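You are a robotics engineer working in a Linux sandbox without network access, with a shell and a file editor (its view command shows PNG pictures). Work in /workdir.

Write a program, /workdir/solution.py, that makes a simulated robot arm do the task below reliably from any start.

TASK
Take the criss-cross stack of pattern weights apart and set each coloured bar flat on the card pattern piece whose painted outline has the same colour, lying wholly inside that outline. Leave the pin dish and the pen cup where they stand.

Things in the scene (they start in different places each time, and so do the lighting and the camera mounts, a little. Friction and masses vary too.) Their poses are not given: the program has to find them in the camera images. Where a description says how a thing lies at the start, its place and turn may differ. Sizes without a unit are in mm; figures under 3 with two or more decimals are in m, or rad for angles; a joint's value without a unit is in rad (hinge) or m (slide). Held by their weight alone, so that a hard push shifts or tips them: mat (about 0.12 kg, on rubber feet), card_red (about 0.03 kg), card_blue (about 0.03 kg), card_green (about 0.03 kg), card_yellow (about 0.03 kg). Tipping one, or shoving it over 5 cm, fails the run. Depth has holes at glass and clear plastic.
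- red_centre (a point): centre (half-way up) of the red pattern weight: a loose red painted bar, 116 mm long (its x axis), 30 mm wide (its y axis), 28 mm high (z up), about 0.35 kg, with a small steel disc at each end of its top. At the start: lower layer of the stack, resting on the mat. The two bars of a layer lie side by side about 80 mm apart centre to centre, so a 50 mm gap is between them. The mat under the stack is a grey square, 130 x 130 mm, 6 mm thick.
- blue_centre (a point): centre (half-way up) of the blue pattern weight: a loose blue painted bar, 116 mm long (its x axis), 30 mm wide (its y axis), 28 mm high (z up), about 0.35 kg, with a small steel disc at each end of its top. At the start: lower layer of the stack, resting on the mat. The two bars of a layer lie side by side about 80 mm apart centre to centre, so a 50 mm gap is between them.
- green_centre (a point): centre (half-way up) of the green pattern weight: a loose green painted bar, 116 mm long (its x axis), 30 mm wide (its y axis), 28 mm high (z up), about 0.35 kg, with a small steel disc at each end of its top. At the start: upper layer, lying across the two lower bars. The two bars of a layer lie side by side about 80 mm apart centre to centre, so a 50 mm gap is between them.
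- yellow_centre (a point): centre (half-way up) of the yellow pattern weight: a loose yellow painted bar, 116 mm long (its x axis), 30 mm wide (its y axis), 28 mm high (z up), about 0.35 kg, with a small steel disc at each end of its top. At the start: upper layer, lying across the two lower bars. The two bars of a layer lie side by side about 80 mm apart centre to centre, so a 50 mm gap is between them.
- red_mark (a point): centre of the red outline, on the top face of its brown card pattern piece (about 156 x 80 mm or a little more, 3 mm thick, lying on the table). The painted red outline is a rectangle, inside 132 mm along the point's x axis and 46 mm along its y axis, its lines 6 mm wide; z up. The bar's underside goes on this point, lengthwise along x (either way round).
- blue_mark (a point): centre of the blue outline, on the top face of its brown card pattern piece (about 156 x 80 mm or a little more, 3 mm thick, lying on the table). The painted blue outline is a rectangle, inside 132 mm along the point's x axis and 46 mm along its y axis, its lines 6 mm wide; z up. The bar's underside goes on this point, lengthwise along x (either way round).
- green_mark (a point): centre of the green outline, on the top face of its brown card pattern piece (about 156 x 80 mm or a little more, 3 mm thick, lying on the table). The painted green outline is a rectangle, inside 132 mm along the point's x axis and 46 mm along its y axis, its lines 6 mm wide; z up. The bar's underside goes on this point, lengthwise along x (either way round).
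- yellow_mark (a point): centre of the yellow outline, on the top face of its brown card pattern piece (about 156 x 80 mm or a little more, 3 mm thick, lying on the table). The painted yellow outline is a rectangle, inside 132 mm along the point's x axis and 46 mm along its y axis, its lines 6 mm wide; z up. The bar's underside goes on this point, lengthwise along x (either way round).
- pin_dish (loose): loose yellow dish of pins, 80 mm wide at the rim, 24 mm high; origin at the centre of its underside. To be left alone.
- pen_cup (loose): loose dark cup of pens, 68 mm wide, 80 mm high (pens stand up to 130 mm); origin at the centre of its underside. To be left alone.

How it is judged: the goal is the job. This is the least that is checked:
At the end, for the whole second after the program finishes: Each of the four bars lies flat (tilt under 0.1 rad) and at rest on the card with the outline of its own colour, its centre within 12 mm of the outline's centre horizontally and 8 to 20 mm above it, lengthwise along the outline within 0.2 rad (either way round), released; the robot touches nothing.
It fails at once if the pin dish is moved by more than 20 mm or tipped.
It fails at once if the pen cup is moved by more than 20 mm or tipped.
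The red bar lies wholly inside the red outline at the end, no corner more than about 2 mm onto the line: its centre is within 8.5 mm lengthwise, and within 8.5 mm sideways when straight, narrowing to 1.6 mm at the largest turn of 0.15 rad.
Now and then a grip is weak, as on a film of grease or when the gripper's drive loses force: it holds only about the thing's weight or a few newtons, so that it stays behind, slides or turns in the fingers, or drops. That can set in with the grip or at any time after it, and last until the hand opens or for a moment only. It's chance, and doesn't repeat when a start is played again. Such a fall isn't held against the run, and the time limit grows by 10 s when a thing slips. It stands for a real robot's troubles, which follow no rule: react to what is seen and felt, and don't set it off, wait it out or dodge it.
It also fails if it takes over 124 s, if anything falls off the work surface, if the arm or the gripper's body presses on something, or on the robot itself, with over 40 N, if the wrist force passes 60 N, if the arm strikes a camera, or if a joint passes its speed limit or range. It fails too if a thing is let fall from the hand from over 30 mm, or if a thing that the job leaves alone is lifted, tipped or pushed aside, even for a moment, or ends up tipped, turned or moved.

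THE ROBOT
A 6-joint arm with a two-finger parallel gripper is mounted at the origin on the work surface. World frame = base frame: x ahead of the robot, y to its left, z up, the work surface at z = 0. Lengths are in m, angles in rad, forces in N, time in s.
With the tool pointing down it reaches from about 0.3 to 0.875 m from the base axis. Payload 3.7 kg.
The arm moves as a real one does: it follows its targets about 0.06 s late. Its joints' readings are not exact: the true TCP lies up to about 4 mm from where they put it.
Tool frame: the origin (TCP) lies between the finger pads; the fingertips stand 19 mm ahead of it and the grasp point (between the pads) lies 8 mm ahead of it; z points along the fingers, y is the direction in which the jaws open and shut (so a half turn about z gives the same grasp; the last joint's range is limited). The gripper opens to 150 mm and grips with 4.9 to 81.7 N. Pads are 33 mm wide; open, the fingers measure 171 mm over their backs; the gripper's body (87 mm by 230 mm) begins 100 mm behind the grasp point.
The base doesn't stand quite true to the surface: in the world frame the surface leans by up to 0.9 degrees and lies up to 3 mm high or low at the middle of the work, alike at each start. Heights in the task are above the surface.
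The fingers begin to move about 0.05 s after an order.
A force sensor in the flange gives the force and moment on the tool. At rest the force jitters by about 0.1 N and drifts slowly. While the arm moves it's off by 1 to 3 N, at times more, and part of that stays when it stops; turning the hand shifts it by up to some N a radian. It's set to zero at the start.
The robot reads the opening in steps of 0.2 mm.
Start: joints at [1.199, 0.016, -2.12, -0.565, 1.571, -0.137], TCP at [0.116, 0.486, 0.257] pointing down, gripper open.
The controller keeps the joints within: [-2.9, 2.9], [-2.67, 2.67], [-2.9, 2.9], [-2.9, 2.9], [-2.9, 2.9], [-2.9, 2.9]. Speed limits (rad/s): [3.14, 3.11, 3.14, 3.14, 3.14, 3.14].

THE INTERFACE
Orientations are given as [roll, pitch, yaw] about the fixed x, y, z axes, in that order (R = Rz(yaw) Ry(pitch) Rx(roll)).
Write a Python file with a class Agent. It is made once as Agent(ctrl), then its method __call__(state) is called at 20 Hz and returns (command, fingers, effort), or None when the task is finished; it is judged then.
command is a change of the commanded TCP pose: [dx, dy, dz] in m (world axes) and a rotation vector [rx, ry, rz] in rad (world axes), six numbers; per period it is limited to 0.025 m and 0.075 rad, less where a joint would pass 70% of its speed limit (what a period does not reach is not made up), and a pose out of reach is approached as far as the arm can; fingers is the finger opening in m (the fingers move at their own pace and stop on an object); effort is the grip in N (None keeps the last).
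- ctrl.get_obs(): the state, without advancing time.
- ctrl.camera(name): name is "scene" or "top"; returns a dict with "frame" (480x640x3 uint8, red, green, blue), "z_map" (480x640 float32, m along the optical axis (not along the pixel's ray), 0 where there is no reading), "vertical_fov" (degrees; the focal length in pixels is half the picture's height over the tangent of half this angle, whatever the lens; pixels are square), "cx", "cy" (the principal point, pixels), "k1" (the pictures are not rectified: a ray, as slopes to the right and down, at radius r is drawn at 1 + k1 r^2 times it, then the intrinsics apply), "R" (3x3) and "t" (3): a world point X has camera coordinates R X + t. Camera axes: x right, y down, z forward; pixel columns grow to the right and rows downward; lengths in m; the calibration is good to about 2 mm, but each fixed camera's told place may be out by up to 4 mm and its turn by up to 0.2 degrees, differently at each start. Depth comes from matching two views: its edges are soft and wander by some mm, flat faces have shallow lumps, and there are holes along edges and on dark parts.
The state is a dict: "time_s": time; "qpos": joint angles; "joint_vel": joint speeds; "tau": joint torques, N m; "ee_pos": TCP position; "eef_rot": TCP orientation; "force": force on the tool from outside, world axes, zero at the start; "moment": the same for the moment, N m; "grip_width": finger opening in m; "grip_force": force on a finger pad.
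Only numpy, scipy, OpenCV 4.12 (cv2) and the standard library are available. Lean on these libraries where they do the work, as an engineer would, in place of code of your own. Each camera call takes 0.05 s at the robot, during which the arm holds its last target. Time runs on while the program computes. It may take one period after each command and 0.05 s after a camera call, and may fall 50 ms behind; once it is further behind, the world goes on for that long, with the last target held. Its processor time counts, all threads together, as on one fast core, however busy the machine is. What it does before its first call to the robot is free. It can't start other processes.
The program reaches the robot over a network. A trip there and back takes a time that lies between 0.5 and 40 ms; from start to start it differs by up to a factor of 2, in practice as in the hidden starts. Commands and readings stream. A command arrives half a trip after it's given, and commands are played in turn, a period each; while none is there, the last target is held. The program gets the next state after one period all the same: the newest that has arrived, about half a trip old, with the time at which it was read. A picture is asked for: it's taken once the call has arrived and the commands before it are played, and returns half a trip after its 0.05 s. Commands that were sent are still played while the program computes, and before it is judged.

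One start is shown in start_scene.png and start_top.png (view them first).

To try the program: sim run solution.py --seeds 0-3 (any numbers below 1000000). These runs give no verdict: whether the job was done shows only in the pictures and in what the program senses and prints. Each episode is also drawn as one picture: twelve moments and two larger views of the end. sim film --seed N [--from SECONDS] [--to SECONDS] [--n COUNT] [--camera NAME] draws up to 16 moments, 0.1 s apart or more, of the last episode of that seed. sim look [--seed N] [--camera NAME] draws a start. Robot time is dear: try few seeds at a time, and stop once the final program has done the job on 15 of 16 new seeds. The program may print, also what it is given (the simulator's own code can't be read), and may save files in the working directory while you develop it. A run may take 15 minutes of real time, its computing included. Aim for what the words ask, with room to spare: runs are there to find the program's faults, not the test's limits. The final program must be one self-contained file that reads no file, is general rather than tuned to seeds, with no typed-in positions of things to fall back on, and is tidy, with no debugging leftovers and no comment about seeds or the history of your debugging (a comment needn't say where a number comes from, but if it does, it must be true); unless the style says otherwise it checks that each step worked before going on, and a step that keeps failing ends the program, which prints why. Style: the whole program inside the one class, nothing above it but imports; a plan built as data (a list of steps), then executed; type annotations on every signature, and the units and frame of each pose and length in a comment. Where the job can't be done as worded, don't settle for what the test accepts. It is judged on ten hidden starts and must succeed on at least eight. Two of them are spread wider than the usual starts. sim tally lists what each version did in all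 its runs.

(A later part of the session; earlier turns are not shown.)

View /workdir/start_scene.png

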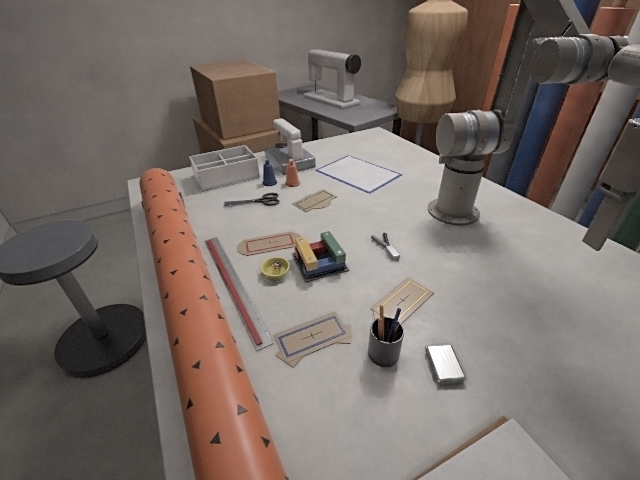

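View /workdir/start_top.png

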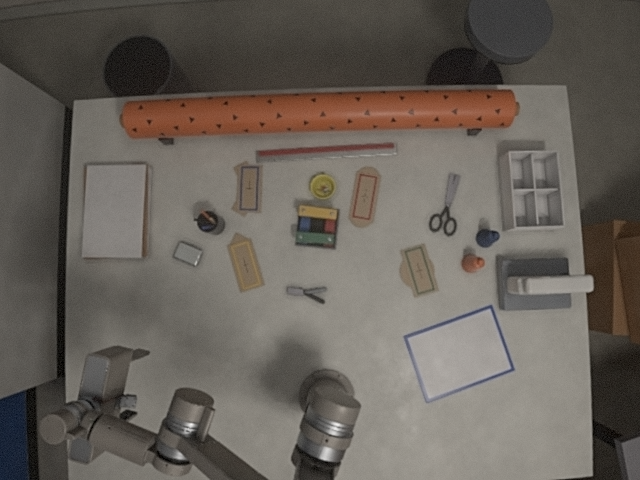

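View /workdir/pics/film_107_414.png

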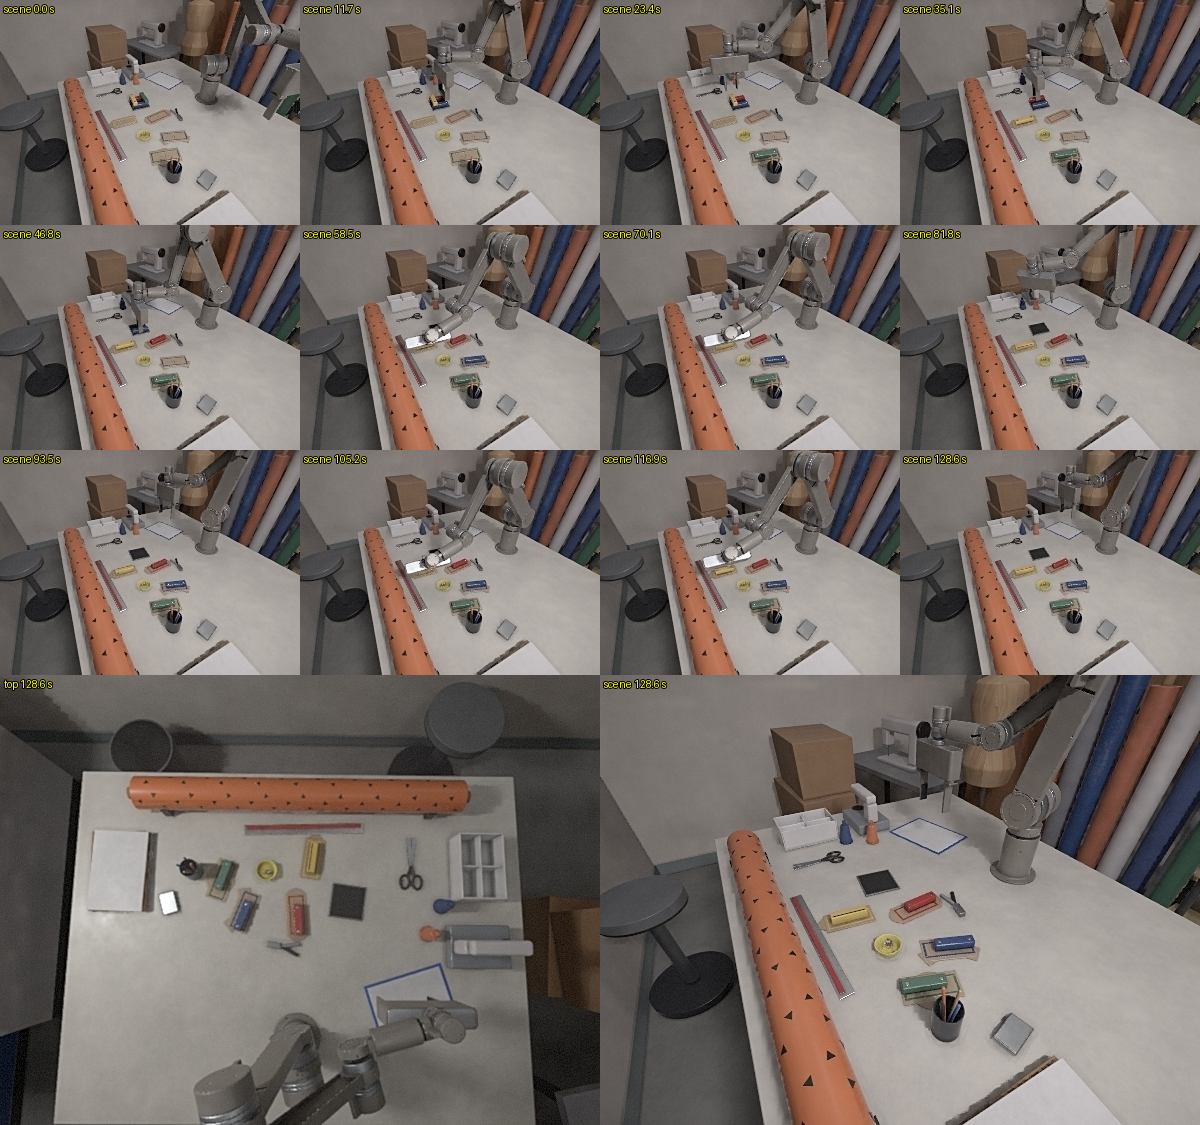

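```bash
cd /workdir; cat solution.py logtail.py > dbg.py; cat >> dbg.py <<'E'
_B2=Agent
class Agent(_B2):
    def check(s,c):
        m=super().check(c); b=s.find_bar(c)
        print('   check',c,round(s.view.time,1),b.pos.round(3),b.rot.as_euler('xyz').round(2),'grey %.2f'%s.disc_greyness(b),round(m*1000,1))
        return m
    def choose_righting(s,*a):
        print('RIGHTING -> stop'); s.stop=True; return None
    def execute(s,plan):
        s.stop=False
        for c in super().execute(plan):
            if s.stop: return
            yield c
E
sim run dbg.py --seeds 414 2>&1 | tail -60; cat t8.py; cat off.py
```

```text
seed 414: ran (34.33 s, 0.43 s of it while the program computed)
  peaks (forces smoothed over 0.04 s; joint_speed as a share of its limit): {'wrist_N': 12.74, 'joint_speed': 0.63}
  printed:
       dz -2.2 0.0026
       check green 0.0 [ 0.457 -0.177  0.047] [0.   0.   1.47] grey 0.77 -inf
    6.1 pick [ 0.457 -0.177  0.053] [0.574 0.287 0.023] 0.116 0.149 lean [0. 0. 1.] [-0.  0.  1.]
       seat err [-0.8 -0.9 -2.1] True
       check green 20.6 [0.573 0.288 0.016] [0.   0.   2.81] grey 0.75 6.4
       err green [-1.2  1.6] offset [0. 0.]
       check yellow 20.6 [ 0.535 -0.191  0.047] [0.   0.   1.41] grey 0.53 -inf
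    20.9 pick [ 0.535 -0.191  0.053] [ 0.661 -0.053  0.023] 0.03 0.066 lean [-0.  0.  1.] [0. 0. 1.]
       seat err [-1.2 -0.2 -1.2] True
       check yellow 32.3 [ 0.66  -0.05   0.018] [0.   0.   3.01] grey 0.28 -inf
    32.5 s, deliver yellow: the bar does not lie flat on its card with its discs up
       check yellow 32.5 [ 0.66  -0.05   0.018] [0.   0.   3.01] grey 0.29 -inf
    RIGHTING -> stop
    32.8 s, deliver yellow: no grasp leaves room for the hand and the arm
    id 11127
seed 414 drawn, picture: /workdir/pics/film_108_414.png
1 run
from off import *
import collections,re
src=open('solution.py').read().replace("        _, label, centre, yaw = min(candidates)","        _, label, centre, yaw = min(candidates);self.mis=sorted(c[0] for c in candidates)+[1];self.cs=[c[2].round(3) for c in sorted(candidates)]")
ns={};exec(src,ns);Agent=ns['Agent']
G=collections.defaultdict(list);rows=[]
for fn in sorted(glob.glob('data/[rg]*.pkl')):
    d=pickle.load(open(fn,'rb'))
    for k,top in enumerate([v[2] for v in d['views'] if v[0]=='top'] if 'views' in d else [d['top']]):
        a=Agent(C({'top':top}));a.state={'time_s':0};a.view=a.take_view('top');found={}
        for c in a.COLOURS:
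            try: r=a.spot_bar(c);found[c]=(r,a.fit_bar(r),a.mis+[a.cs])
            except a.StepFailed: found[c]=None
        upper=any(f and f[1].pos[2]>.04 for f in found.values())
        for c,f in found.items():
            if upper and c in('red','blue'): continue
            if f is None: print('MISSING',fn,k,c);continue
            r,b,m=f;G[c].append((a.disc_greyness(b),m[0]*1000,m[1]*1000,*abs(a.seen_from(r,b.pos)[:2])*1000,b.rot.as_euler('xyz')[1]))
            if m[1]<.016 or G[c][-1][5]: print(fn,k,c,np.round(G[c][-1][1:3],1),m[-1][1])
for c,v in G.items():
    v=np.array(v);g=v[:,0];print(c,len(v),'rolled max',g[g<.33].max(initial=-9).round(2),(g<.33).sum(),'up min',g[g>.33].min().round(2),'misfit max',v[:,1].max().round(1),'2nd min',v[:,2].min().round(1),'moved max',v[:,3:5].max(0).round(1))
import pickle,glob,cv2,numpy as np,time,sys
from solution import Agent
from view import proj
class C:
    def __init__(s,d): s.d=d;s.i=0
    def camera(s,n): s.i+=1; return s.d[n][s.i%len(s.d[n])]
def draw(a,im,pose,half,z,col,S):
    P=pose.pos+pose.rot.apply(np.c_[np.array([[1,1],[1,-1],[-1,-1],[-1,1]])*half,[z]*4]);P[:,2]+=P[:,:2]@a.view.plane[:2]+a.view.plane[2]
    cv2.polylines(im,[(((proj(a.view.camera,P)+.5)*S-.5)*16).astype(np.int32)],True,col,1,cv2.LINE_AA,4)
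if __name__=='__main__':
  ims=[]
  for fn in sorted(glob.glob('data/g*.pkl')):
    d=pickle.load(open(fn,'rb'));a=Agent(C(d));a.state={"time_s":0};t=time.process_time()
    a.view=a.take_view('top');t1=time.process_time();a.marks=a.find_marks();t2=time.process_time()
    S=3;im=cv2.resize(d['top'][0]['frame'],None,fx=S,fy=S,interpolation=cv2.INTER_CUBIC)
    print(fn,round(t1-t,2),round(t2-t1,2))
    for c,m in a.marks.items():
        print('  ',c,m.pos.round(3)); draw(a,im,m,a.OUTLINE_HALF+.003,0,(255,255,255),S)
    bs=[];_f=a.fit_bar
    def ff(b):
        r=_f(b);print('   moved',a.seen_from(b,r.pos).round(4),round((b.rot.inv()*r.rot).magnitude(),3));return r
    a.fit_bar=ff
    for c in('green','yellow'):
        t=time.process_time();b=a.find_bar(c);t1=time.process_time();draw(a,im,b,a.BAR_HALF[:2],.014,(255,0,255),S);bs.append(b)
        o=a.find_obstacles(b);g=a.choose_grasp(b,a.resting_poses(c,b)[:1],o);r=a.choose_route(g,o)
        print('  bar',c,b.pos.round(4),b.rot.as_euler('xyz').round(3),g.span,g.opening,a.seen_from(b,g.pick.pos).round(3),[round(a.clearance(p,g.opening,o),3) for p in(g.pick,g.place)],r[0].pos[2].round(3),round(t1-t,2),round(time.process_time()-t1,2),(o[:,2]==.135).sum())
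        cv2.polylines(im,[(proj(a.view.camera,np.array([[*p.pos[:2],0] for p in r]))*S).astype(np.int32)],False,(0,0,255))
    print('  rel',a.seen_from(bs[0],bs[1].pos).round(4))
    H=a.view.points[...,2];n,l=cv2.connectedComponents((a.in_search_area(a.view.points)&(H>.05)).astype(np.uint8))
    ims.append(im[130*S:320*S,170*S:480*S])
  cv2.imwrite('pics/a.png',np.vstack([np.hstack(ims[i:i+2]) for i in range(0,8,2)])[...,::-1])
```

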